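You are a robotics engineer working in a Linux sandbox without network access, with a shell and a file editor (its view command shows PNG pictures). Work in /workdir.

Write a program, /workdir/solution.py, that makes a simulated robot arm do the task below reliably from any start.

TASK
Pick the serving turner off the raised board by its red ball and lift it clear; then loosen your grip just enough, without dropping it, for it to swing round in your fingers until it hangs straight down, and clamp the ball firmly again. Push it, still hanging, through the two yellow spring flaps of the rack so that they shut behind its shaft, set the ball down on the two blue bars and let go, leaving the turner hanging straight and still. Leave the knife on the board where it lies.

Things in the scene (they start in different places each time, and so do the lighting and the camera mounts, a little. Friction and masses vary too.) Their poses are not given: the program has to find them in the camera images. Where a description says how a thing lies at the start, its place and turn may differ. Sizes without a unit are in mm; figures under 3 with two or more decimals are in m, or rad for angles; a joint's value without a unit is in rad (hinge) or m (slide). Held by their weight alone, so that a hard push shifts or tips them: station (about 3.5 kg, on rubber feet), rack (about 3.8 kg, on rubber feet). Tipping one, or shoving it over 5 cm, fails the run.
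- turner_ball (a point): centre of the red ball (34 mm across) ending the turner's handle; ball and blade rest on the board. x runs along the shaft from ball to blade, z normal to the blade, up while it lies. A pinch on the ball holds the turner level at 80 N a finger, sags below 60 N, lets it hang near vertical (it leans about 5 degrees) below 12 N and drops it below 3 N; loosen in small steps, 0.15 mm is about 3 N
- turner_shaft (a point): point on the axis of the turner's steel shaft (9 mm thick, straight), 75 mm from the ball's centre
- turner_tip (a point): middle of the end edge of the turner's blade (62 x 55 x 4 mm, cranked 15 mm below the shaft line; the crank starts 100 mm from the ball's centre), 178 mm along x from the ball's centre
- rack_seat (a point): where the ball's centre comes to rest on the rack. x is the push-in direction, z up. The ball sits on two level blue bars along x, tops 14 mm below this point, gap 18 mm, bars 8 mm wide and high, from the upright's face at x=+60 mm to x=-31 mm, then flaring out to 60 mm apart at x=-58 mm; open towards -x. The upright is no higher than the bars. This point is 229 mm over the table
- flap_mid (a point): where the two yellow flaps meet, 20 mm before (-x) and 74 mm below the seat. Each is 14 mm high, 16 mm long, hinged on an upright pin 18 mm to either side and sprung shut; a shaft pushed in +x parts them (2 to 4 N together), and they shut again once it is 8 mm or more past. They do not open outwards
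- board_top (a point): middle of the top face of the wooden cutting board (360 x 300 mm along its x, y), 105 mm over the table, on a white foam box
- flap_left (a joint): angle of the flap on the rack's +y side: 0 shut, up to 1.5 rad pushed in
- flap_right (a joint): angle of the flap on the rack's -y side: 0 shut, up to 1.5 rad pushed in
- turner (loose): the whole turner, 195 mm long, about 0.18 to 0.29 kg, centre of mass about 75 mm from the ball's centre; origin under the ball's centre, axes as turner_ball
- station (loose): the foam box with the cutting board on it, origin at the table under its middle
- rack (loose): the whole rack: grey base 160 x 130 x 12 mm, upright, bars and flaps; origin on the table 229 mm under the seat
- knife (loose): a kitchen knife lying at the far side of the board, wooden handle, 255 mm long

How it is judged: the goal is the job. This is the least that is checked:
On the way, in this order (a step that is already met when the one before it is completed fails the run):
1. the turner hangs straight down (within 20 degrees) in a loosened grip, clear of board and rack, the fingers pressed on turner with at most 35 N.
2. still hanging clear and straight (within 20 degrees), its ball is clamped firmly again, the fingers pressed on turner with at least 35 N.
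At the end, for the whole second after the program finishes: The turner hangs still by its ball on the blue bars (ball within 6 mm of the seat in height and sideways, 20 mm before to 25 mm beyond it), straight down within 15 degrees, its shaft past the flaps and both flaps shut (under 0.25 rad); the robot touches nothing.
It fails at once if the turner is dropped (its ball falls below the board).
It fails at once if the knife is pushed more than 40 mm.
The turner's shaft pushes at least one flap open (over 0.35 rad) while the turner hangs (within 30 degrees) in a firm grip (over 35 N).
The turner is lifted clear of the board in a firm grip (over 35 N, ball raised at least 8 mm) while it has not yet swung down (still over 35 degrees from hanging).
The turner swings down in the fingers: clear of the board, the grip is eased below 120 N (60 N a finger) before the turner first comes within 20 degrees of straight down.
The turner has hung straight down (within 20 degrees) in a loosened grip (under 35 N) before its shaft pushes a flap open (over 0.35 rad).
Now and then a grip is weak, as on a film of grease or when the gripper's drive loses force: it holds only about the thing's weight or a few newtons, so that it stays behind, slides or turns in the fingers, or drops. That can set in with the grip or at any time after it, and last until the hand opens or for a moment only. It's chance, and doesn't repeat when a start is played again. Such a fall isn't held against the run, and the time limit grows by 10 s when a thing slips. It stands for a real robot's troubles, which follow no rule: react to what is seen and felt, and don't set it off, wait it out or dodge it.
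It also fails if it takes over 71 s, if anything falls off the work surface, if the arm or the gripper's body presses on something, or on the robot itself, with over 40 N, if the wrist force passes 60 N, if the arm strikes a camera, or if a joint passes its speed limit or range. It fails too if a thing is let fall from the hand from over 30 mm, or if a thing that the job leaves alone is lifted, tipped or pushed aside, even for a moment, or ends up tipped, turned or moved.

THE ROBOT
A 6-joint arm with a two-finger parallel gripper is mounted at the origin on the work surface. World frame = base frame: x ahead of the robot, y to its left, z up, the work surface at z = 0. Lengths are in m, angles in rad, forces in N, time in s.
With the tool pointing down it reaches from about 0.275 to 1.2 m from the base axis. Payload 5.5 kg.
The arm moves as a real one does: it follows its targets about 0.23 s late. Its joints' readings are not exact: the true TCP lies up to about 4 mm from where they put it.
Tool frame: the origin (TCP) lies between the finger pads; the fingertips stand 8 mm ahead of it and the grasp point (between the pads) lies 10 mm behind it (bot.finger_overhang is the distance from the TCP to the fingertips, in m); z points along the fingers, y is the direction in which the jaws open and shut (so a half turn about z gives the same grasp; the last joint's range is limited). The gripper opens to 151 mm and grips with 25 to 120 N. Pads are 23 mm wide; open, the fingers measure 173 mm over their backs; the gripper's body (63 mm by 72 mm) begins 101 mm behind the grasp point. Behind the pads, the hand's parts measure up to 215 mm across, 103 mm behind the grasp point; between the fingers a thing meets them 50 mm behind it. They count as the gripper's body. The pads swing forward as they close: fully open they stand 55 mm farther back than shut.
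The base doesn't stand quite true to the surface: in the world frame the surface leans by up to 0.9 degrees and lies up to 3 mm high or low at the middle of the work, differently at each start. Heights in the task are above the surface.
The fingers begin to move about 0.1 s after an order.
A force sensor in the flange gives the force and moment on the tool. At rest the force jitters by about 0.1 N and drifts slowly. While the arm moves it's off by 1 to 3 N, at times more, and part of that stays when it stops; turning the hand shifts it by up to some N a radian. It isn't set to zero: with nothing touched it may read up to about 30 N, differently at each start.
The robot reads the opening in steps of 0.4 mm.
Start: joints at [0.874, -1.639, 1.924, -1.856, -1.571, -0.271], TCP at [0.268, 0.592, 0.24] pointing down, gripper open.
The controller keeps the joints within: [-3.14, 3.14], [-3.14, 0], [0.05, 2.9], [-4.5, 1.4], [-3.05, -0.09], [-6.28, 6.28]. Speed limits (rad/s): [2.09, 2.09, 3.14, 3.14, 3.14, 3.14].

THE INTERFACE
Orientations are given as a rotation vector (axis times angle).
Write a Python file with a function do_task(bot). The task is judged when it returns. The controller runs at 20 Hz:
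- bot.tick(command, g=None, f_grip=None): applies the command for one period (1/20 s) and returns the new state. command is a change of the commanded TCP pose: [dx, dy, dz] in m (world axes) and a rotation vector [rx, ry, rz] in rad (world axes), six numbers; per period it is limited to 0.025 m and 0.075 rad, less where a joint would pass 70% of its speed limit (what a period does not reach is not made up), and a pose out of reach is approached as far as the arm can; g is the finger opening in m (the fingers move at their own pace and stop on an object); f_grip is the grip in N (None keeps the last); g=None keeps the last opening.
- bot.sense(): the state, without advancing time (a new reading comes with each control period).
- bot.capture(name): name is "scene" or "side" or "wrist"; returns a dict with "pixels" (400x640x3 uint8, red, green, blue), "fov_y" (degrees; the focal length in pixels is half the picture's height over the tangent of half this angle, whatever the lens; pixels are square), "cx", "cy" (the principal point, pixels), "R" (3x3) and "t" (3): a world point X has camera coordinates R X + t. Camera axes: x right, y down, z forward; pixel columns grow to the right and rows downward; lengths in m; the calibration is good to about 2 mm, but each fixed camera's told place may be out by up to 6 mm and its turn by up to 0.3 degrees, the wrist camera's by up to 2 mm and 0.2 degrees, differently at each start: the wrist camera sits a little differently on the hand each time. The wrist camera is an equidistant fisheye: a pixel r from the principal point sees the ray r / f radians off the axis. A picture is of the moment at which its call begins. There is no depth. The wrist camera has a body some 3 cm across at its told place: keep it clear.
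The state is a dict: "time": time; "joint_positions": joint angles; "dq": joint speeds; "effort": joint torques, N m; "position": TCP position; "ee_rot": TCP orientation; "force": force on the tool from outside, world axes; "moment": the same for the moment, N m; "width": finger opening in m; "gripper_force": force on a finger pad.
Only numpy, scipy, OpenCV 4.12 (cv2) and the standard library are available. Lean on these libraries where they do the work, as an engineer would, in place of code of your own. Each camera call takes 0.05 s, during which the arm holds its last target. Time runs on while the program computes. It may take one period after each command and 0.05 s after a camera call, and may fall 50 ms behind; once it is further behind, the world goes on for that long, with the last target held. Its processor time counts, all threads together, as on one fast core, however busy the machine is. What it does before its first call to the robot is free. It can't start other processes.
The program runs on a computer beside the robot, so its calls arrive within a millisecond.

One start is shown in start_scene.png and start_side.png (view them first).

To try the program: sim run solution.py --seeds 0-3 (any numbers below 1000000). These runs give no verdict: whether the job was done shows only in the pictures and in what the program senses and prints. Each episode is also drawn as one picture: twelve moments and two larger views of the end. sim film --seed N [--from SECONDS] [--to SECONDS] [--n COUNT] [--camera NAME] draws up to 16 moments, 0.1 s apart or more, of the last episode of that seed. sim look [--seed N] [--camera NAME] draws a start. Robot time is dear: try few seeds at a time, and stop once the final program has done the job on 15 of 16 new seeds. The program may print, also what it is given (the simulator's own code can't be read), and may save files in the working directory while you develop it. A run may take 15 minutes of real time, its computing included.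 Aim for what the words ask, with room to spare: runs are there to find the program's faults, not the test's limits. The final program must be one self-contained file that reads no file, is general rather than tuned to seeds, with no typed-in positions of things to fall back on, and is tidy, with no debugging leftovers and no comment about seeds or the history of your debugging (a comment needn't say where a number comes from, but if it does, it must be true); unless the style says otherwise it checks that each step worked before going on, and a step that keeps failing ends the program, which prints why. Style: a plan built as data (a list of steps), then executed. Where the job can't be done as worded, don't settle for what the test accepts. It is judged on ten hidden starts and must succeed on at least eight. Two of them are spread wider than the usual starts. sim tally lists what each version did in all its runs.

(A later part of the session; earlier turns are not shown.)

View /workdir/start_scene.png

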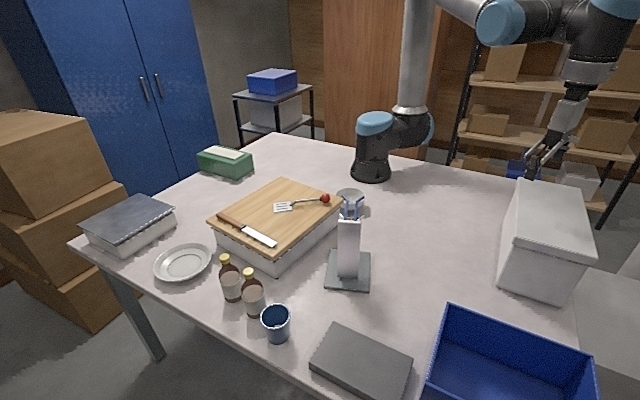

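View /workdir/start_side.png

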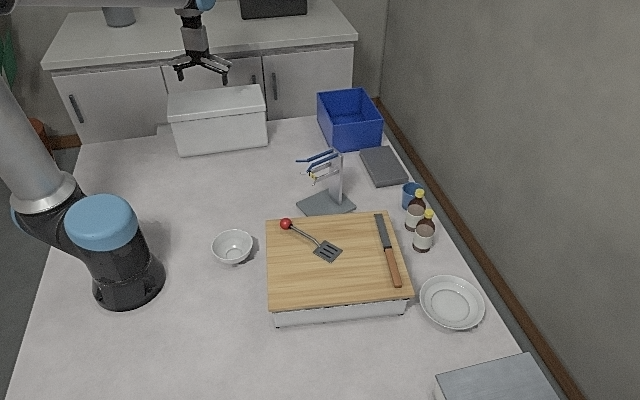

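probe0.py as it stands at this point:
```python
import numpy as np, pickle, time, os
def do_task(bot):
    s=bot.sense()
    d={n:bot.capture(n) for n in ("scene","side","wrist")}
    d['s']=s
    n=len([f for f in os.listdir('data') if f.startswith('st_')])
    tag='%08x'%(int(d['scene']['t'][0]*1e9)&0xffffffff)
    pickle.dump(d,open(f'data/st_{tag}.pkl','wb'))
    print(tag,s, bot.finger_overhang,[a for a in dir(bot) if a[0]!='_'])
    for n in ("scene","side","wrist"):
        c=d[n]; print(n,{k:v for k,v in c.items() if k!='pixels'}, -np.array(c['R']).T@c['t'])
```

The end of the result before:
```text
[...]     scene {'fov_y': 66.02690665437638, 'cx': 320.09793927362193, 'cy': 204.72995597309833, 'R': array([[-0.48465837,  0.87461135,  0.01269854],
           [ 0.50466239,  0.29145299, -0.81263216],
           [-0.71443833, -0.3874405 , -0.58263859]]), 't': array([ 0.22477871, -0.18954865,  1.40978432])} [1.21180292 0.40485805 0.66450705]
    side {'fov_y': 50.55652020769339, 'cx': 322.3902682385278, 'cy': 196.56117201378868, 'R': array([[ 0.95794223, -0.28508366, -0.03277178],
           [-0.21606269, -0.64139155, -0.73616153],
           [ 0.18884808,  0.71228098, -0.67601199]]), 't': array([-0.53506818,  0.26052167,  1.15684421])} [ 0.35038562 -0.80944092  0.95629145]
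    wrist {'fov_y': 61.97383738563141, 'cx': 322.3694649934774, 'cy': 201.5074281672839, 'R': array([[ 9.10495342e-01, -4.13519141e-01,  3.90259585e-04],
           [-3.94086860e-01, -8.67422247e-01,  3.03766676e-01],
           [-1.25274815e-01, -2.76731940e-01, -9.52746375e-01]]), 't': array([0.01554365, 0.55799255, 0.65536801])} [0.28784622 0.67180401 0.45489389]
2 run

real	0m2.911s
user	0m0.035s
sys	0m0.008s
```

```bash
cd /workdir; sim run probe0.py --seeds 2-13 | grep -E "^seed|'time'" | cut -c1-30; cat > a.py <<'E'
import pickle,glob,numpy as np
from scipy.spatial.transform import Rotation as Rot
d=pickle.load(open('data/st_0ef6c7fb.pkl','rb'))
s=d['s'];Rt=Rot.from_rotvec(s['ee_rot']).as_matrix();c=d['wrist']
print(Rt);print('cam in tool',Rt.T@(-c['R'].T@c['t']-s['position']));print(c['R']@Rt)
E
python3 a.py; ls -tr data
```

```text
seed 2: ran (1.45 s)
    105f04a7 {'time': 0.0, 'jo
seed 3: ran (1.45 s)
    0fdd91ae {'time': 0.0, 'jo
seed 4: ran (1.45 s)
    0d3661ef {'time': 0.0, 'jo
seed 5: ran (1.45 s)
    107cf8ac {'time': 0.0, 'jo
seed 6: ran (1.45 s)
    0e2435a9 {'time': 0.0, 'jo
seed 7: ran (1.45 s)
    0fd0b73a {'time': 0.0, 'jo
seed 8: ran (1.45 s)
    0f1ed023 {'time': 0.0, 'jo
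seed 9: ran (1.45 s)
    0f5d7fd7 {'time': 0.0, 'jo
seed 10: ran (1.45 s)
    0fbc85df {'time': 0.0, 'jo
seed 11: ran (1.45 s)
    0f24d0d1 {'time': 0.0, 'jo
seed 12: ran (1.45 s)
    11181e1b {'time': 0.0, 'jo
seed 13: ran (1.45 s)
    0da6ef5f {'time': 0.0, 'jo
[[ 4.13032778e-01  9.10716160e-01 -4.02793177e-06]
 [ 9.10716160e-01 -4.13032778e-01 -1.25237208e-05]
 [-1.30692228e-05  1.50440466e-06 -1.00000000e+00]]
cam in tool [ 0.08070478 -0.01535053 -0.2148929 ]
[[-5.34273104e-04  9.99999782e-01 -3.88808441e-04]
 [-9.52750274e-01 -6.27131121e-04 -3.03754050e-01]
 [-3.03754227e-01  2.08149729e-04  9.52750401e-01]]
st_0ef6c7fb.pkl
st_0d65d9d3.pkl
st_105f04a7.pkl
st_0fdd91ae.pkl
st_107cf8ac.pkl
st_0d3661ef.pkl
st_0fd0b73a.pkl
st_0e2435a9.pkl
st_0f1ed023.pkl
st_0f5d7fd7.pkl
st_0f24d0d1.pkl
st_0fbc85df.pkl
st_11181e1b.pkl
st_0da6ef5f.pkl
```

```bash
cd /workdir; cat > a.py <<'E'
import pickle,glob,numpy as np,cv2
F=sorted(glob.glob('data/st_*.pkl'))
def proj(c,X):
    P=X@c['R'].T+c['t'];f=200/np.tan(np.radians(c['fov_y'])/2)
    return np.stack([c['cx']+f*P[...,0]/P[...,2],c['cy']+f*P[...,1]/P[...,2]],-1).astype(np.float32)
xs=np.arange(.25,.95,.002);ys=np.arange(-.55,.55,.002)
X,Y=np.meshgrid(xs,ys,indexing='ij');G=np.stack([X,Y,X*0+.211],-1)
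rows=[]
for f in F[:4]:
    d=pickle.load(open(f,'rb'));r=[];B=[]
    for n in('scene','side'):
        m=cv2.remap(d[n]['pixels'],proj(d[n],G),None,cv2.INTER_LINEAR);r.append(m[...,::-1])
        m=m.astype(np.float32);B.append(np.clip((m[...,2]-m[...,0])/(m.sum(-1)+30)*900,0,255))
    r.append(np.dstack([B[0],B[1],B[0]]).astype(np.uint8))
    rows.append(np.hstack(r))
cv2.imwrite('m1.png',np.vstack(rows))
cv2.imwrite('m2.png',np.vstack([np.hstack([pickle.load(open(f,'rb'))['side']['pixels'][60:400,150:520,::-1] for f in F[k:k+5]]+([np.zeros((340,370,3),np.uint8)] if k==10 else [])) for k in (0,5,10)]))
E
python3 a.py
```

View /workdir/m1.png

View /workdir/m2.png

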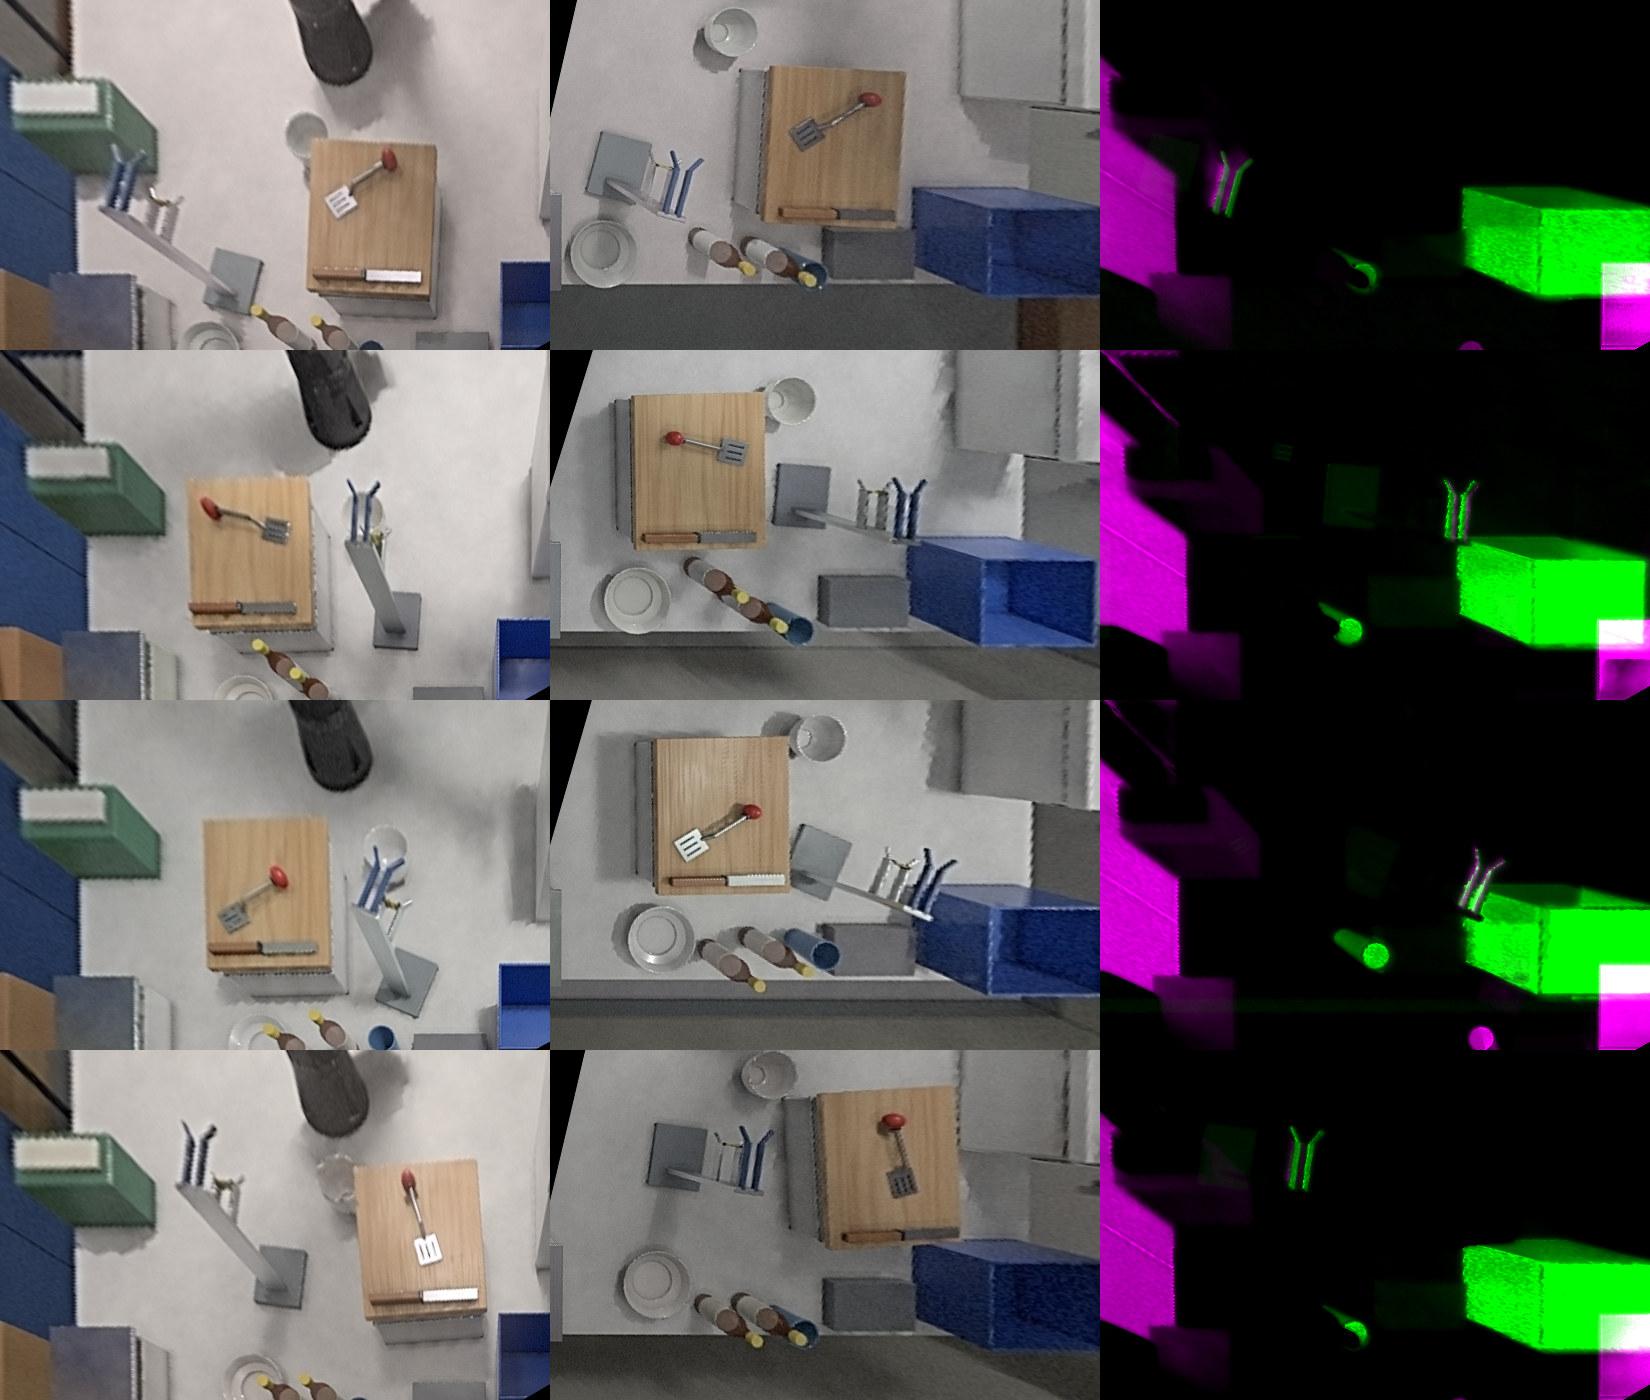

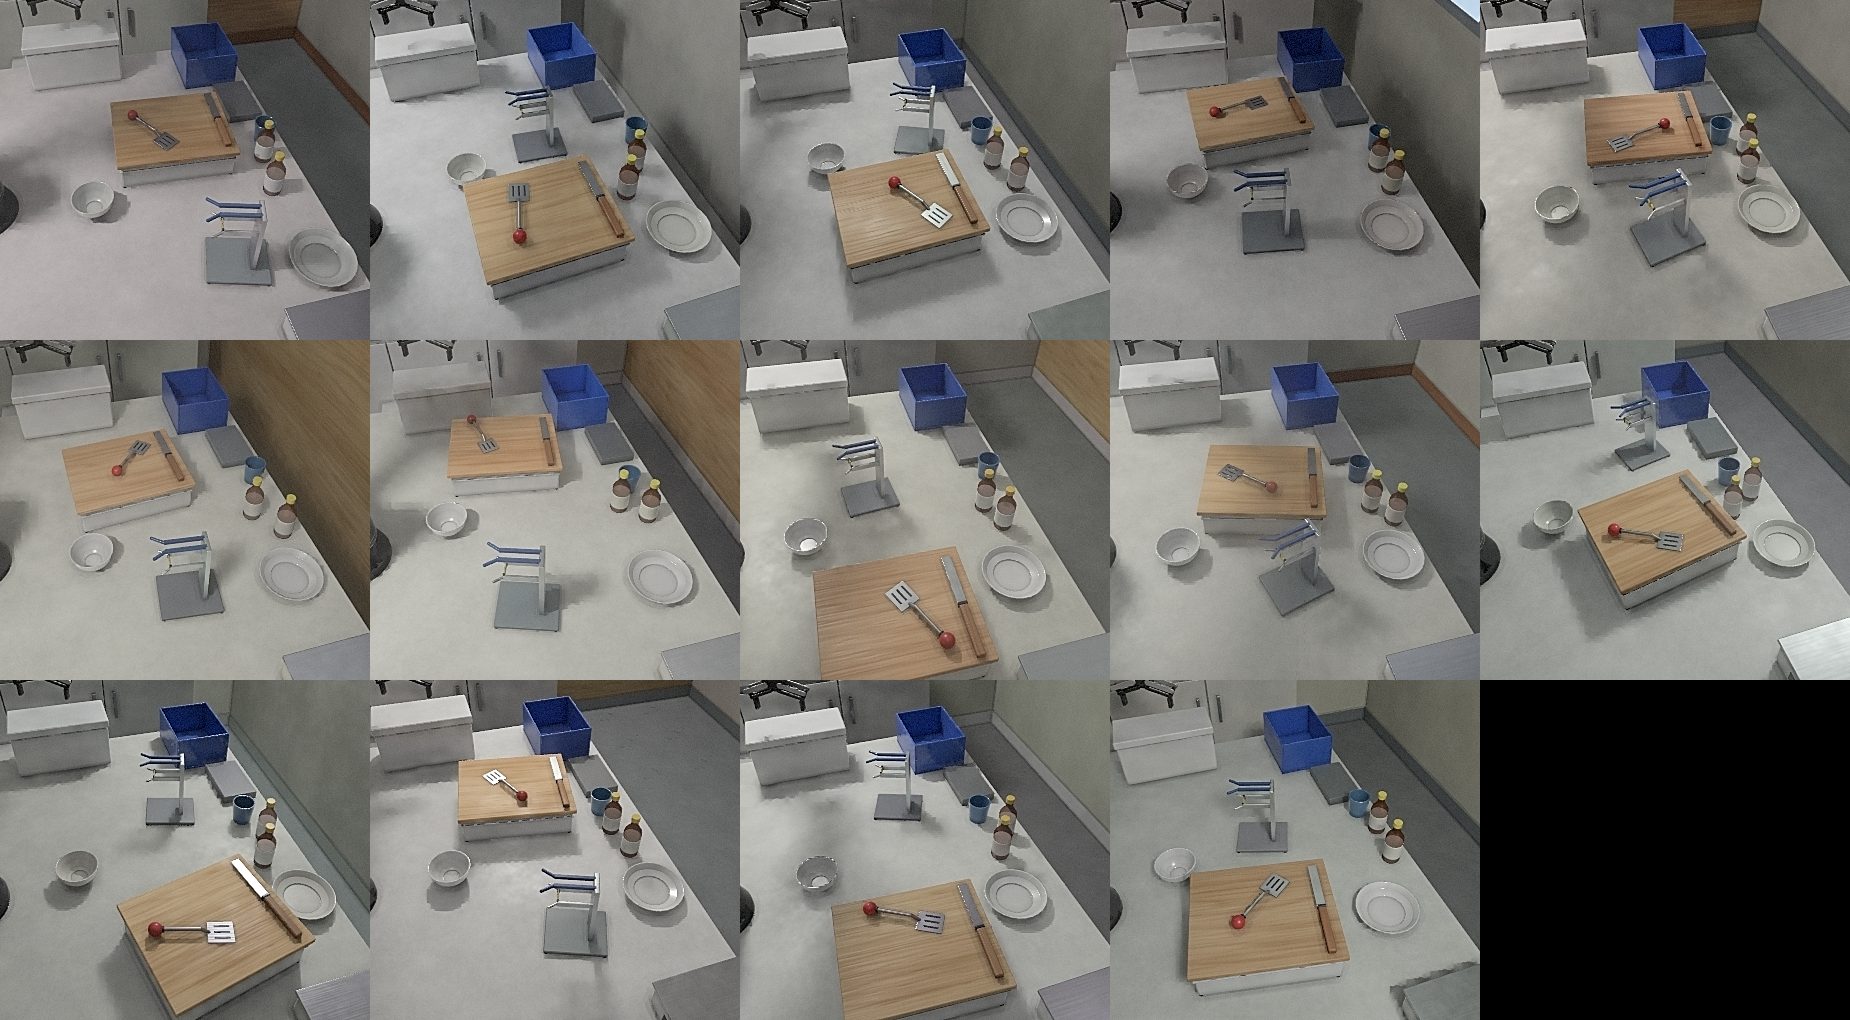

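```bash
cd /workdir; cat > vis.py <<'E'
import cv2
import numpy as np
from scipy.optimize import least_squares
from scipy.spatial.transform import Rotation

BALL_R = 0.017
BOARD_Z = 0.105
SEAT_Z = 0.229
BAR_DROP = 0.014

class View:
    """One picture with its camera model."""

    def __init__(self, shot, fisheye):
        self.rgb = np.asarray(shot["pixels"], np.float32)
        self.R, self.t = np.asarray(shot["R"], float), np.asarray(shot["t"], float)
        self.centre = np.array([shot["cx"], shot["cy"]])
        self.f = self.rgb.shape[0] / 2 / np.tan(np.radians(shot["fov_y"]) / 2)
        self.eye = -self.R.T @ self.t
        self.fisheye = fisheye

    def project(self, points):
        p = np.asarray(points) @ self.R.T + self.t
        if self.fisheye:
            r = np.maximum(np.hypot(p[..., 0], p[..., 1]), 1e-9)
            scale = np.arctan2(r, p[..., 2]) / r
        else:
            scale = 1 / np.maximum(p[..., 2], 1e-6)
        return self.centre + self.f * p[..., :2] * scale[..., None]

    def ray(self, pixels):
        u = (np.asarray(pixels, float) - self.centre) / self.f
        r = np.maximum(np.linalg.norm(u, axis=-1, keepdims=True), 1e-9)
        angle = r if self.fisheye else np.arctan(r)
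        return np.concatenate([u / r * np.sin(angle), np.cos(angle)], -1) @ self.R

    def sample(self, image, points):
        """Values of an image of this view at a 2-D array of world points."""
        uv = self.project(points).astype(np.float32)
        return cv2.remap(image, uv, None, cv2.INTER_LINEAR, borderMode=cv2.BORDER_REPLICATE)

    def redness(self):
        r, g, b = cv2.split(self.rgb)
        return (r - g - np.abs(g - b)) / (r + g + b + 30)

    def blueness(self):
        r, g, b = cv2.split(self.rgb)
        return (b - r) / (r + g + b + 30)


def intersect(eyes, rays):
    """Point nearest to all rays, and its largest distance from one of them."""
    across = [np.eye(3) - np.outer(d, d) for d in rays]
    point = np.linalg.solve(sum(across), sum(a @ e for a, e in zip(across, eyes)))
    return point, max(np.linalg.norm(a @ (point - e)) for a, e in zip(across, eyes))


def red_blobs(view, level=0.10):
    red = cv2.GaussianBlur(view.redness(), (0, 0), 0.8)
    _, _, stats, centres = cv2.connectedComponentsWithStats((red > level).astype(np.uint8))
    return [(view.ray(c), np.sqrt(s[4] / np.pi) / view.f) for s, c in zip(stats[1:], centres[1:]) if s[4] >= 10]

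def in_reach(p):
    return p[0] > 0.1 and 0.28 < np.hypot(p[0], p[1]) < 1.0 and -0.02 < p[2] < 0.3

def rough_ball(views):
    blobs = [red_blobs(v) for v in views]
    found = []
    for d0, a0 in blobs[0]:
        for d1, a1 in blobs[1]:
            p, miss = intersect([v.eye for v in views], [d0, d1])
            sizes = [a * np.linalg.norm(p - v.eye) / BALL_R for a, v in zip((a0, a1), views)]
            if in_reach(p) and miss < 0.015 and max(sizes) < 1.6:
                found.append((miss / 0.015 + np.abs(np.log(sizes)).sum(), p, miss, sizes))
    return sorted(found, key=lambda c: c[0])

BAR_LINE = np.array([[0.060, 0.013], [-0.031, 0.013], [-0.058, 0.032]])
def rough_rack(views):
    cell = 0.0025
    xs, ys = np.arange(0.25, 1.0, cell), np.arange(-0.65, 0.65, cell)
    grid = np.stack(np.meshgrid(xs, ys, [SEAT_Z - BAR_DROP - 0.004], indexing="ij"), -1)[:, :, 0]
    maps = [v.sample(np.clip(v.blueness(), 0, 0.15), grid) for v in views]
    best = np.full(grid.shape[:2], -1.0); byaw=best*0
    for yaw in np.radians(np.arange(-90, 91, 7.5)):
        c, s = np.cos(yaw), np.sin(yaw)
        bars = np.zeros((81, 81), np.float32)
        for side in (1, -1):
            line = (BAR_LINE * [1, side]) @ np.array([[c, s], [-s, c]]) / cell + 40
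            cv2.polylines(bars, [np.round(line[:, ::-1] * 16).astype(np.int32)], False, 1.0, 3, shift=4)
        kernel = (cv2.GaussianBlur(bars, (0, 0), 1) - cv2.GaussianBlur(bars, (0, 0), 5)) / bars.sum()
        fits = [cv2.dilate(np.maximum(cv2.filter2D(m, -1, kernel), 0), np.ones((7, 7))) for m in maps]
        score = np.sqrt(fits[0] * fits[1]) + 0.25 * (fits[0] + fits[1])
        score = cv2.blur(score,(5,5))
        byaw[score > best] = yaw
        best = np.maximum(best, score)
    out = []
    for _ in range(3):
        i, j = np.unravel_index(best.argmax(), best.shape)
        out.append((xs[i], ys[j], byaw[i, j], best[i, j]))
        best[max(i - 40, 0):i + 40, max(j - 40, 0):j + 40] = 0
    return out
E
cat > a.py <<'E'
import pickle,glob,time
from vis import *
np.set_printoptions(precision=3,suppress=True)
for f in sorted(glob.glob('data/st_*.pkl')):
    d=pickle.load(open(f,'rb'));V=[View(d[n],False) for n in('scene','side')]
    t=time.process_time();b=rough_ball(V);r=rough_rack(V)
    print(f[8:16],len(b),[(x[1],round(x[2],4),np.array(x[3])) for x in b[:2]],np.array(r[0]),round(r[1][3],3),round(time.process_time()-t,2))
E
python3 a.py
```

```text
0d3661ef 1 [(array([0.457, 0.191, 0.128]), np.float64(0.0003), array([0.932, 0.88 ]))] [ 0.613 -0.295 -0.262  0.045] 0.018 0.33
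0d65d9d3 1 [(array([ 0.436, -0.238,  0.118]), np.float64(0.0007), array([0.957, 1.031]))] [ 0.57   0.167 -0.131  0.045] 0.019 0.33
0da6ef5f 1 [(array([ 0.489, -0.069,  0.122]), np.float64(0.0013), array([1.029, 0.99 ]))] [ 0.61   0.202 -0.393  0.048] 0.018 0.34
0e2435a9 1 [(array([0.396, 0.24 , 0.13 ]), np.float64(0.0001), array([0.792, 1.083]))] [ 0.46  -0.15  -0.131  0.033] 0.016 0.33
0ef6c7fb 1 [(array([0.632, 0.108, 0.128]), np.float64(0.0024), array([1.005, 1.032]))] [ 0.523 -0.208  0.131  0.048] 0.013 0.35
0f1ed023 1 [(array([0.431, 0.158, 0.118]), np.float64(0.0002), array([0.756, 0.982]))] [ 0.523 -0.233 -0.131  0.025] 0.02 0.33
0f24d0d1 1 [(array([0.382, 0.43 , 0.122]), np.float64(0.0038), array([1.162, 0.694]))] [ 0.405 -0.248 -0.262  0.033] 0.016 0.33
0f5d7fd7 1 [(array([ 0.539, -0.42 ,  0.12 ]), np.float64(0.001), array([1.104, 1.074]))] [0.435 0.135 0.131 0.038] 0.019 0.33
0fbc85df 1 [(array([0.553, 0.046, 0.129]), np.float64(0.0037), array([0.784, 0.302]))] [ 0.535 -0.215  0.262  0.032] 0.015 0.33
0fd0b73a 1 [(array([ 0.405, -0.103,  0.122]), np.float64(0.0007), array([1.009, 0.997]))] [0.558 0.317 0.262 0.045] 0.014 0.32
0fdd91ae 1 [(array([ 0.434, -0.281,  0.115]), np.float64(0.0007), array([1.017, 1.05 ]))] [ 0.58   0.23  -0.262  0.053] 0.018 0.32
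105f04a7 1 [(array([0.56 , 0.162, 0.123]), np.float64(0.0005), array([1.016, 0.963]))] [ 0.563 -0.253 -0.393  0.033] 0.014 0.33
107cf8ac 1 [(array([ 0.389, -0.196,  0.121]), np.float64(0.0019), array([1.024, 1.022]))] [ 0.558  0.292 -0.393  0.054] 0.014 0.34
11181e1b 1 [(array([ 0.377, -0.226,  0.123]), np.float64(0.0022), array([0.652, 1.091]))] [ 0.503  0.152 -0.262  0.037] 0.022 0.34
```

```bash
cd /workdir; cat > arm.py <<'E'
DT = 0.05
def down(yaw):
    """Tool pointing down with its x axis at this yaw."""
    return Rotation.from_euler("z", yaw) * Rotation.from_euler("x", np.pi)
def heading(yaw):
    return np.array([np.cos(yaw), np.sin(yaw), 0.0])
def wrap(a):
    return (a + np.pi) % (2 * np.pi) - np.pi
UP=np.array([0,0,1.])
class Arm:
    def __init__(self, bot):
        self.bot = bot
        self.s = bot.sense()
        self.pos = np.array(self.s["position"])
        m = Rotation.from_rotvec(self.s["ee_rot"]).as_matrix()
        self.yaw = np.arctan2(m[1, 0], m[0, 0])
        self.log=[]
    def tick(self, pos=None, yaw=None, g=None, f=None):
        pos = self.pos if pos is None else pos
        yaw = self.yaw if yaw is None else yaw
        self.s = self.bot.tick([*(pos - self.pos), 0, 0, yaw - self.yaw], g=g, f_grip=f)
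        self.pos, self.yaw = np.array(pos), yaw
        self.log.append(dict(self.s,cmd=self.pos,yaw=yaw,g=g))
    def wait(self,t):
        for _ in range(round(t/DT)): self.tick()
    def move(self, pos, yaw=None, speed=0.35, acc=1.0):
        yaw = self.yaw if yaw is None else yaw
        p0,y0=self.pos,self.yaw
        d=np.linalg.norm(pos-p0)
        T=max(1.5*d/speed,np.sqrt(6*d/acc),1.5*abs(yaw-y0)/1.35,0.1)
        n=int(np.ceil(T/DT))
        for k in range(1,n+1):
            u=k/n;u=u*u*(3-2*u)
            self.tick(p0+(pos-p0)*u,y0+(yaw-y0)*u)
    def settle(self):
        for _ in range(20):
            self.tick()
            if np.abs(self.s['dq']).max()<0.006: break
E
cat vis.py arm.py - > probe1.py <<'E'
import pickle
def do_task(bot):
    a=Arm(bot);D={}
    def cap(k,n='wrist'):
        c=bot.capture(n);D[k]=dict(c,s=bot.sense());return c
    V=[View(cap(n,n),False) for n in('scene','side')]
    tag='%08x'%(int(D['scene']['t'][0]*1e9)&0xffffffff)
    b=rough_ball(V)[0][1];x,y,yaw,_=rough_rack(V)[0]
    D['b']=b;D['r']=(x,y,yaw)
    a.move(a.pos+[0,0,.08])
    for k,dy in enumerate((.07,-.07)):
        a.move(np.array([x,y,.28])-.075*heading(yaw)+dy*heading(yaw+np.pi/2),yaw);a.settle();cap(f'r{k}')
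        print(a.s['time'],a.s['position']-a.pos)
    a.move(np.array([b[0],b[1],.30])-.06*heading(yaw));a.settle();cap('b0')
    a.move(np.array([b[0],b[1],.2])-.06*heading(yaw));a.settle();cap('b1')
    print(tag,a.s['time'],a.s['position']-a.pos)
    D['log']=a.log
    pickle.dump(D,open(f'data/p1_{tag}.pkl','wb'))
E
sim run probe1.py --seeds 0,8,10 || true
```

```text
seed 0: ran (11.34 s, 0.39 s of it while the program computed)
  peaks (forces smoothed over 0.04 s; joint_speed as a share of its limit): {'wrist_N': 1.16, 'joint_speed': 0.43}
  printed:
    4.8917 [-8.03778359e-05  3.75585068e-04  2.44872958e-05]
    6.3417 [-5.18773841e-05  4.44253672e-04 -7.45782326e-06]
    0ef6c7fb 9.9917 [-1.98590304e-05  1.72731435e-05  2.40366296e-04]
seed 8: ran (11.69 s, 0.39 s of it while the program computed)
  peaks (forces smoothed over 0.04 s; joint_speed as a share of its limit): {'wrist_N': 1.09, 'joint_speed': 0.42}
  printed:
    4.8917 [-9.50428932e-05  3.59556144e-04 -2.63105743e-06]
    6.3917 [ 4.92868722e-05  2.57675067e-04 -1.44765670e-05]
    0f1ed023 10.3417 [-1.39192168e-05 -6.47678395e-06  2.26318467e-04]
seed 10: ran (11.11 s, 0.36 s of it while the program computed)
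  peaks (forces smoothed over 0.04 s; joint_speed as a share of its limit): {'wrist_N': 1.3, 'joint_speed': 0.44}
  printed:
    4.9083 [-7.44419012e-05  3.59948114e-04  2.16039719e-05]
    6.3583 [-1.05902103e-04  4.07986234e-04  2.50109016e-06]
    0fbc85df 9.7583 [-7.03326607e-06 -6.72161392e-06  2.57527768e-04]
seed 0 drawn, picture: /workdir/pics/film_17_0.png
seed 8 drawn, picture: /workdir/pics/film_17_8.png
seed 10 drawn, picture: /workdir/pics/film_17_10.png
3 run
```

```bash
cd /workdir; cat > a.py <<'E'
import pickle,glob,numpy as np,cv2
cv2.imwrite('m1.png',np.vstack([np.hstack([pickle.load(open(f,'rb'))[k]['pixels'][...,::-1] for f in sorted(glob.glob('data/p1_*'))]) for k in('r0','r1','b0','b1')]))
d=pickle.load(open('data/p1_0ef6c7fb.pkl','rb'))
cv2.imwrite('m2.png',cv2.resize(d['r1']['pixels'][30:280,130:400,::-1],None,fx=4,fy=4,interpolation=cv2.INTER_CUBIC))
E
python3 a.py
```

View /workdir/m1.png

View /workdir/m2.png

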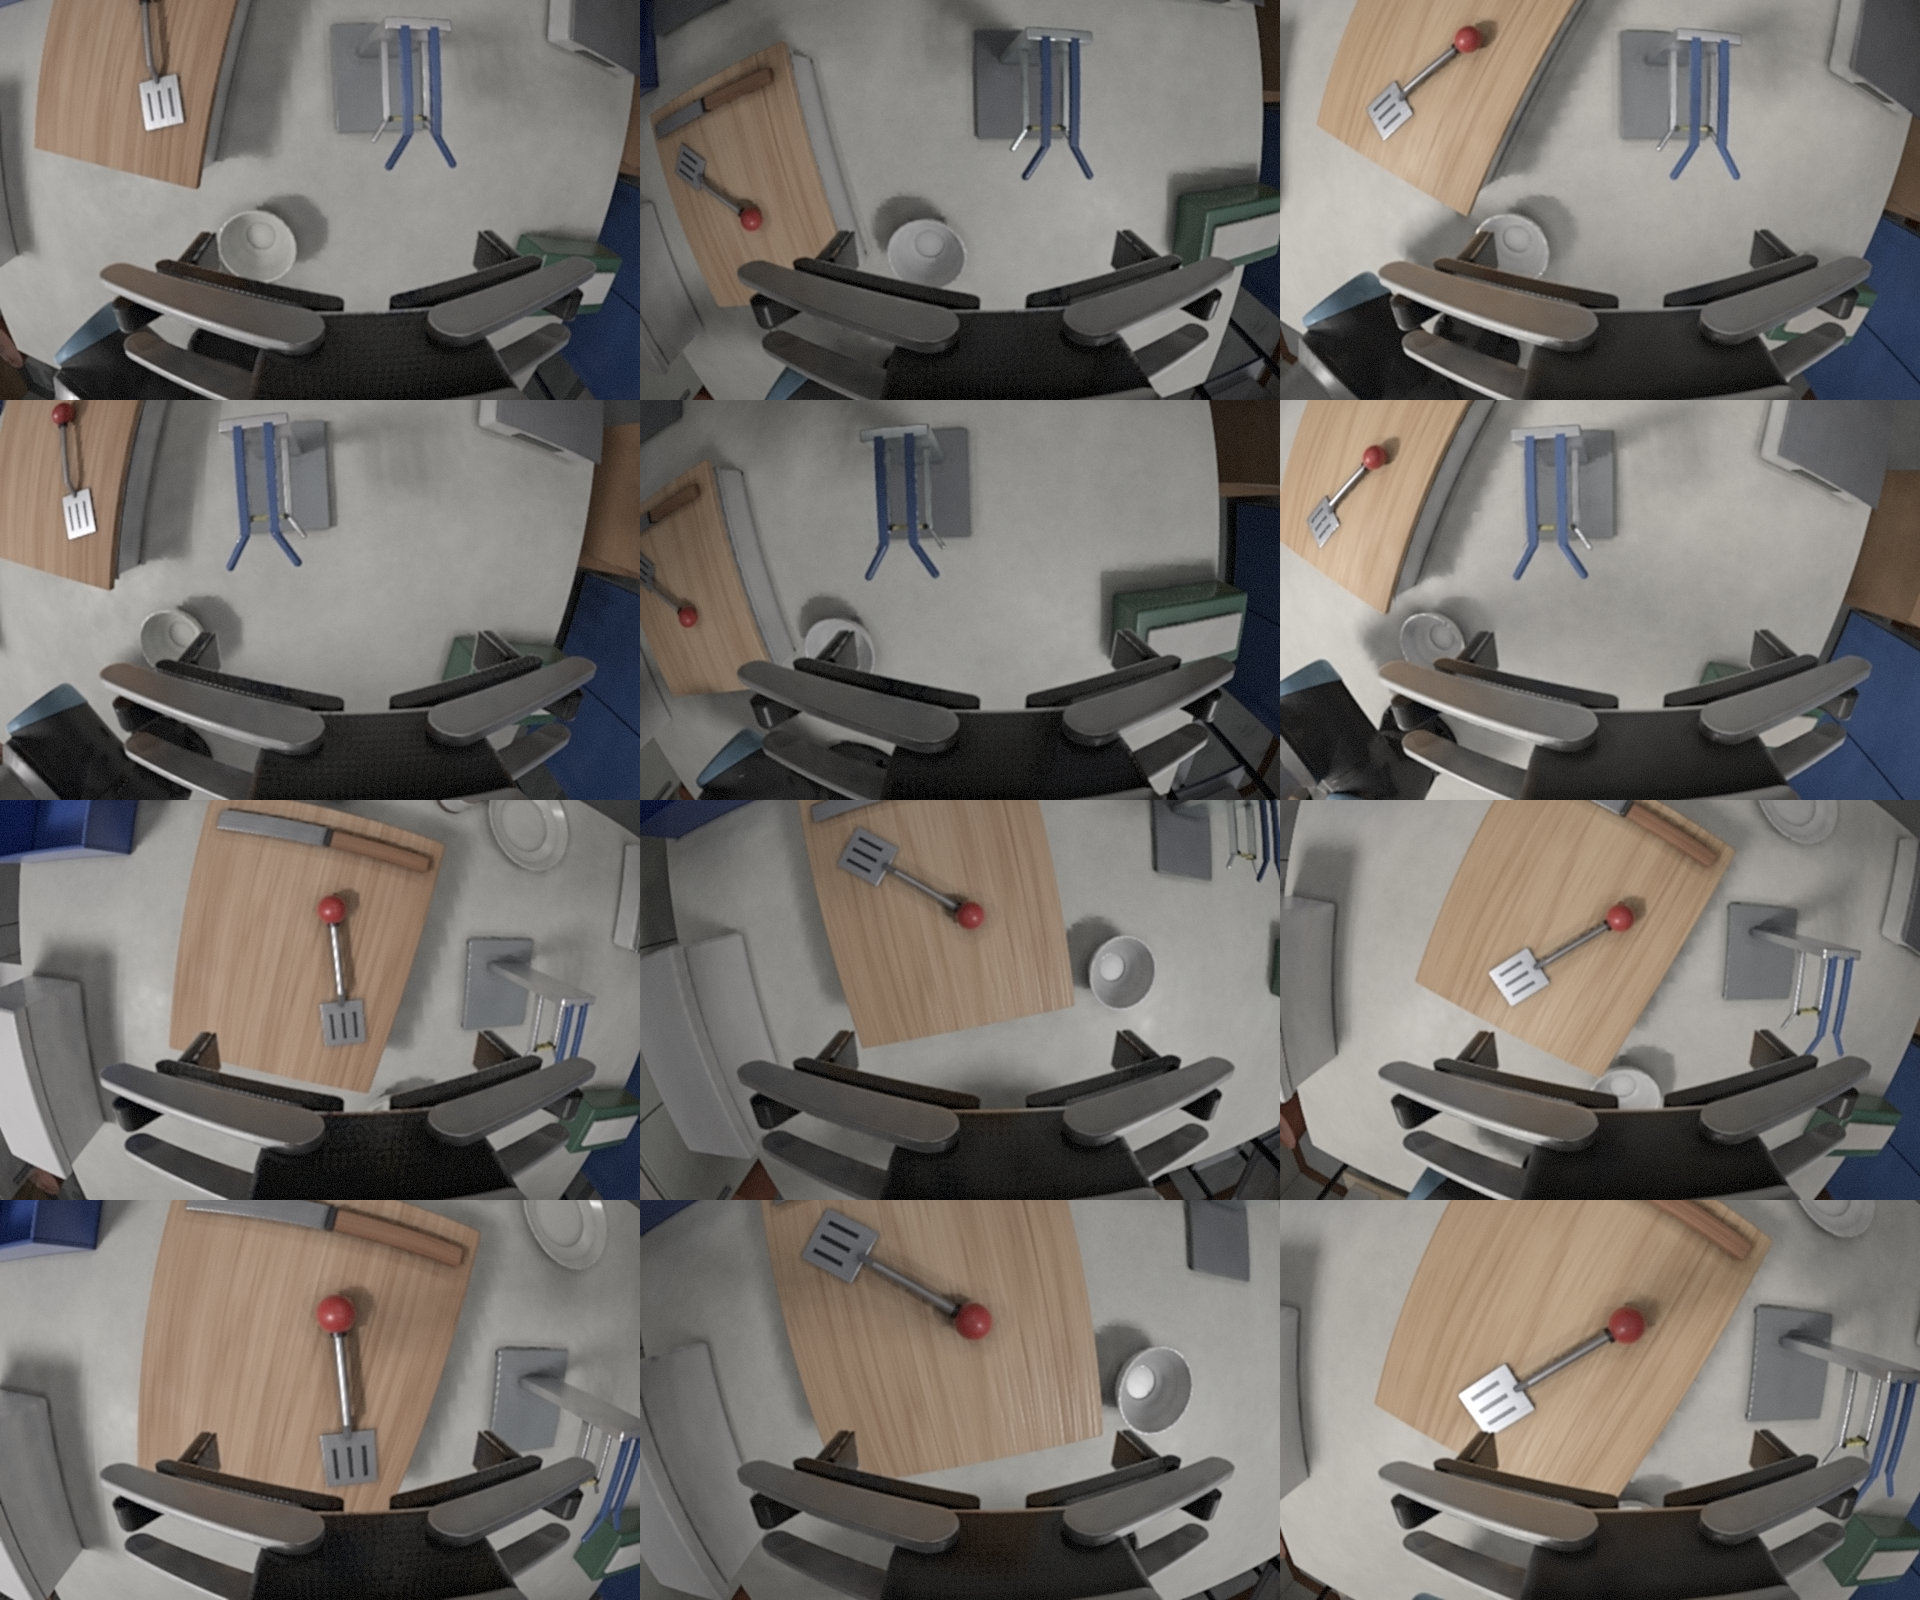

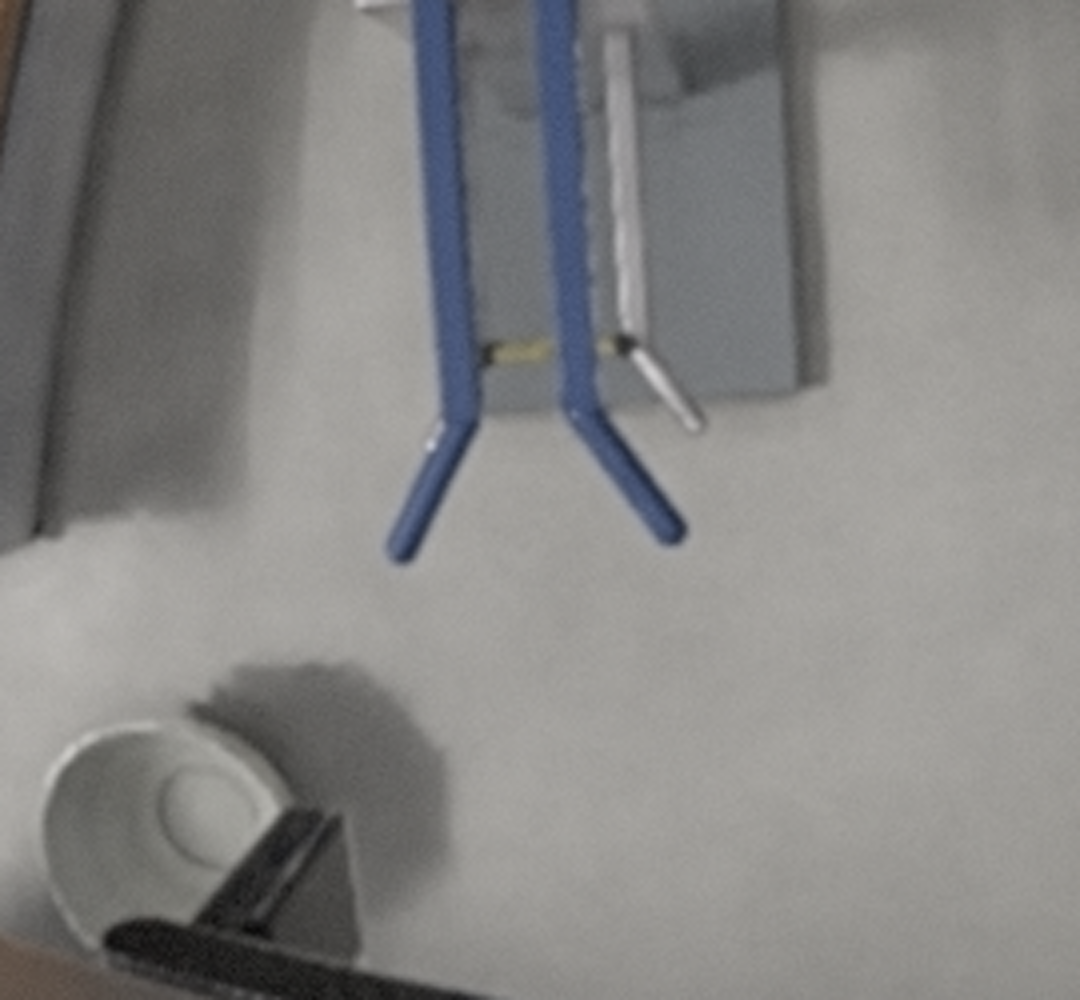

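```bash
cd /workdir; cat > vis2.py <<'E'

def heading(yaw):
    return np.stack([np.cos(yaw), np.sin(yaw), np.zeros_like(yaw)], -1)
UP = np.array([0.0, 0.0, 1.0])

def bar_stations(pose, tipy=0.032):
    frame = Rotation.from_euler("z", pose[3]).as_matrix()
    points, normals = [], []
    L=BAR_LINE.copy();L[2,1]=tipy
    for side in (1, -1):
        line = np.c_[L * [1, side], np.full(3, -BAR_DROP - 0.004)]
        for a, b, shares in ((line[0], line[1], np.linspace(0.1, 0.9, 14)), (line[1], line[2], np.linspace(0.25, 0.85, 7))):
            points += [a + (b - a) * u for u in shares]
            normals += [np.cross(UP, b - a) / np.linalg.norm(b - a)] * len(shares)
    return np.array(points) @ frame.T + pose[:3], np.array(normals) @ frame.T

def fit_rack(views, pose, free=False):
    blue = [cv2.GaussianBlur(v.blueness(), (0, 0), 0.7) for v in views]
    pose=np.r_[pose,0.032]
    # coarse
    def contrast(poses):
        pass
    best=None
    steps=np.arange(-0.024,0.0241,0.002)
    shifts=np.stack(np.meshgrid(steps,steps,[-0.01,0,0.01]),-1).reshape(-1,1,3)
    for yaw in pose[3]+np.radians(np.arange(-15,16,3)):
        pts,nrm=bar_stations(np.r_[pose[:3],yaw])
        pts=pts[::2]
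        sc=sum(np.clip(v.sample(b,pts+shifts),0,0.15).mean(1) for v,b in zip(views,blue))
        k=sc.argmax()
        if best is None or sc[k]>best[0]: best=(sc[k],np.r_[pose[:3]+shifts[k,0],yaw,0.032])
    pose=best[1]
    across = np.linspace(-0.010, 0.010, 41)
    for _ in range(3):
        pts, nrm = bar_stations(pose,pose[4])
        seen = []
        for v, b in zip(views, blue):
            prof = v.sample(b, pts[:, None] + nrm[:, None] * across[:, None])
            top = prof.max(1, keepdims=True)
            ends = np.maximum(prof[:, :1], prof[:, -1:])
            good = (top - ends)[:, 0] > 0.04
            w = np.clip((prof - ends) / np.maximum(top - ends, 1e-6) - 0.25, 0, 0.4) + 1e-9
            mid = pts + nrm * (w @ across / w.sum(1))[:, None]
            seen.append((v, good, v.ray(v.project(mid))))
        def misses(p):
            pts, nrm = bar_stations(p,p[4] if free else 0.032)
            out = []
            for v, good, rays in seen:
                hit = v.eye + rays * ((pts[:, 2] - v.eye[2]) / rays[:, 2])[:, None]
                out.append(((hit - pts) * nrm).sum(1)[good])
            return np.concatenate(out)
        fit = least_squares(misses, pose, loss="soft_l1", f_scale=0.0004,x_scale=0.01)
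        pose = fit.x
    return pose, np.mean(np.abs(fit.fun)), len(fit.fun), fit.fun

def ball_outline(view, guess):
    """Rays grazing the ball near guess."""
    red = cv2.GaussianBlur(view.redness(), (0, 0), 0.7)
    size = view.f * BALL_R / np.linalg.norm(guess - view.eye)
    _, _, stats, centres = cv2.connectedComponentsWithStats((red > 0.14).astype(np.uint8))
    off = np.linalg.norm(centres - view.project(guess), axis=1)
    share = stats[:, 4] / (np.pi * size ** 2)
    off[(share < 0.35) | (share > 1.8)] = np.inf
    k = off.argmin()
    if off[k] > 3 * size: return None
    angles = np.linspace(0, 2 * np.pi, 48, endpoint=False)
    radii = np.linspace(0.5, 1.5, 61) * size
    spokes = heading(angles)[:, :2]
    prof = cv2.remap(red, (centres[k] + spokes[:, None] * radii[:, None]).astype(np.float32), None, cv2.INTER_LINEAR)
    edge = []
    for spoke, p in zip(spokes, prof):
        level = (np.percentile(p[:30], 75) + p[-8:].mean()) / 2
        inside = np.flatnonzero(p > level)
        if p.max() - p[-8:].mean() > 0.1 and inside[-1] < len(p) - 1:
            i = inside[-1]
            edge.append(centres[k] + spoke * (radii[i] + (radii[1] - radii[0]) * (p[i] - level) / (p[i] - p[i + 1])))
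    return view.ray(np.array(edge)) if len(edge) > 16 else None

def fit_ball(views, guess):
    outl=[ball_outline(v,guess) for v in views]
    def misses(p):
        return np.concatenate([np.linalg.norm(np.cross(p[:3]-v.eye,o),axis=1)-p[3] for v,o in zip(views,outl)])
    fit=least_squares(misses,np.r_[guess,BALL_R],loss='soft_l1',f_scale=0.0003,x_scale=0.01)
    return fit.x,np.abs(fit.fun).mean()

def turner_edges():
    e=[]
    for s in (1,-1):
        e+=[((x,s*.0045,0),(0,1,0)) for x in np.linspace(.028,.096,18)]
        e+=[((x,s*.0275,-.013),(0,1,0)) for x in np.linspace(.122,.172,8)]
    e+=[((.178,y,-.013),(1,0,0)) for y in np.linspace(-.022,.022,6)]
    return np.array([p for p,_ in e]),np.array([n for _,n in e],float)
def shaft_heading(views,ball):
    yaws=np.radians(np.arange(-180,180,.5))
    Rs=Rotation.from_euler('z',yaws).as_matrix()
    p,n=turner_edges()
    P=np.einsum('kij,nj->kni',Rs,p)+ball;N=np.einsum('kij,nj->kni',Rs,n)*.0015
    sc=0
    for v in views:
        im=np.dstack([6*v.blueness(),np.log(v.rgb.sum(-1)+30)])
        im=cv2.GaussianBlur(im,(0,0),.7)
        sc=sc+np.tanh(np.linalg.norm(v.sample(im,P+N)-v.sample(im,P-N),axis=-1)/.5).mean(1)/len(views)
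    k=sc.argmax()
    return yaws[k],sc[k],sc[np.abs((yaws-yaws[k]+np.pi)%(2*np.pi)-np.pi)>.3].max()
E
cat vis.py vis2.py > v.py; cat > a.py <<'E'
import pickle,glob,time
from v import *
np.set_printoptions(precision=4,suppress=True,linewidth=200)
for f in sorted(glob.glob('data/p1_*.pkl')):
    d=pickle.load(open(f,'rb'));V=[View(d[n],True) for n in('r0','r1')]
    x,y,yaw=d['r'];t=time.process_time()
    for fr in (False,True):
        r=fit_rack(V,np.array([x,y,SEAT_Z,yaw]),fr);print(np.array(d['r']),r[:3],time.process_time()-t)
    print((r[3]*1000).round(1))
    V=[View(d[n],True) for n in('b0','b1')]
    b=fit_ball(V,d['b']);print(d['b'],b,[shaft_heading(W,b[0][:3]) for W in (V,V[:1],V[1:])])
    print(fit_ball([View(d[n],True) for n in('b0','b1','r1')],d['b']) if '0ef6' not in f else '')
E
python3 a.py
```

```text
[ 0.5225 -0.2075  0.1309] (array([ 0.5285, -0.206 ,  0.2308,  0.1834,  0.032 ]), np.float64(0.0002258893455277074), 84) 0.13763416299999987
[ 0.5225 -0.2075  0.1309] (array([ 0.5302, -0.2057,  0.2307,  0.1833,  0.03  ]), np.float64(0.00017099783718344414), 84) 0.23606710100000006
[ 0.5  0.4  0.3  0.4  0.2  0.2  0.2  0.3  0.3  0.2  0.2  0.1  0.   0.2 -0.2 -0.1 -0.1 -0.1 -0.2 -0.1 -0.2  0.1  0.  -0.  -0.  -0.1 -0.  -0.1 -0.2 -0.2  0.1 -0.3 -0.1  0.3 -0.3 -0.1 -0.1 -0.1 -0.1
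 -0.1 -0.1 -0.1 -0.1 -0.1  0.1  0.   0.   0.   0.1  0.1  0.   0.1  0.2  0.2  0.3  0.3  0.4  0.   0.   0.1  0.2  0.2  0.2 -0.3 -0.6 -0.4 -0.5 -0.1 -0.2 -0.4 -0.2 -0.2 -0.3 -0.2 -0.4 -0.1 -0.1  0.1
  0.   0.1  0.1  0.1  0.1  0.1]
[0.6316 0.1079 0.1278] (array([0.6396, 0.1142, 0.1493, 0.0147]), np.float64(0.0002833180843044644)) [(np.float64(-2.8885199120506155), np.float32(0.57268107), np.float32(0.22876264)), (np.float64(-2.897246558310587), np.float32(0.5580362), np.float32(0.21112043)), (np.float64(-2.8885199120506155), np.float32(0.59477216), np.float32(0.24640486))]

[ 0.5225 -0.2325 -0.1309] (array([ 0.5196, -0.2308,  0.2301, -0.1067,  0.032 ]), np.float64(0.0002973326800432929), 84) 0.11116424299999994
[ 0.5225 -0.2325 -0.1309] (array([ 0.5214, -0.231 ,  0.23  , -0.1066,  0.0299]), np.float64(0.0002579555876019876), 84) 0.192732264
[ 0.3  0.3  0.4  0.5  0.6  0.4  0.4  0.4  0.5  0.3  0.3  0.3  0.2  0.5 -0.2 -0.2 -0.2 -0.4 -0.3 -0.4 -0.4 -0.2 -0.2 -0.2 -0.1 -0.2 -0.1 -0.2 -0.1 -0.   0.1  0.1  0.2  0.3  0.1 -0.3 -0.2 -0.2 -0.3
 -0.2 -0.2 -0.2 -0.1 -0.2 -0.2  0.2  0.2  0.   0.2  0.2  0.3  0.2  0.   0.2  0.8  0.2 -0.1  0.2  0.2  0.2  0.2  0.2  0.3 -0.5 -0.5 -0.4 -0.4 -0.6 -0.3 -0.4 -0.3 -0.2 -0.3 -0.5 -0.4 -0.3 -0.4  0.1
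  0.1  0.1  0.   0.1  0.1  0.2]
[0.4307 0.1583 0.1183] (array([0.4337, 0.1644, 0.1411, 0.0145]), np.float64(0.0002704894910538775)) [(np.float64(0.8901179185171081), np.float32(0.4756825), np.float32(0.16150446)), (np.float64(0.8901179185171081), np.float32(0.4522246), np.float32(0.16690311)), (np.float64(0.8901179185171081), np.float32(0.49914038), np.float32(0.15610582))]
(array([0.4328, 0.1641, 0.1191, 0.0156]), np.float64(0.0005791756793694776))
[ 0.535  -0.215   0.2618] (array([ 0.5332, -0.2226,  0.2296,  0.2727,  0.032 ]), np.float64(0.00022572650030388454), 84) 0.10666987100000003
[ 0.535  -0.215   0.2618] (array([ 0.535 , -0.2221,  0.2296,  0.2724,  0.0299]), np.float64(0.00016413558740141745), 84) 0.18153025999999994
[ 0.4  0.4  0.3  0.2  0.1  0.2  0.2  0.4  0.5  0.4  0.5  0.5  0.2  0.5 -0.1 -0.1 -0.1 -0.2 -0.2 -0.1 -0.1 -0.1 -0.1 -0.1 -0.1 -0.1 -0.1 -0.1 -0.1 -0.2 -0.1 -0.1  0.   0.  -0.2 -0.1 -0.1 -0.1 -0.1
 -0.1 -0.1 -0.1  0.1 -0.   0.1  0.1  0.1  0.2  0.   0.   0.1  0.   0.1  0.1 -0.3 -0.1 -0.1  0.1  0.2  0.2  0.1  0.1  0.1 -0.3 -0.4 -0.4 -0.2 -0.2 -0.2 -0.2 -0.1 -0.2 -0.2 -0.3 -0.1 -0.2 -0.1  0.1
  0.1  0.1  0.1  0.1  0.1  0.1]
[0.5533 0.0463 0.1287] (array([0.5535, 0.0421, 0.1407, 0.0146]), np.float64(0.0003441162130313989)) [(np.float64(2.3649211364523164), np.float32(0.49691665), np.float32(0.12589625)), (np.float64(2.3649211364523164), np.float32(0.46471938), np.float32(0.12357561)), (np.float64(2.3649211364523164), np.float32(0.52911395), np.float32(0.14945376))]
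(array([0.5525, 0.0406, 0.1214, 0.0156]), np.float64(0.0005267620821091808))
```

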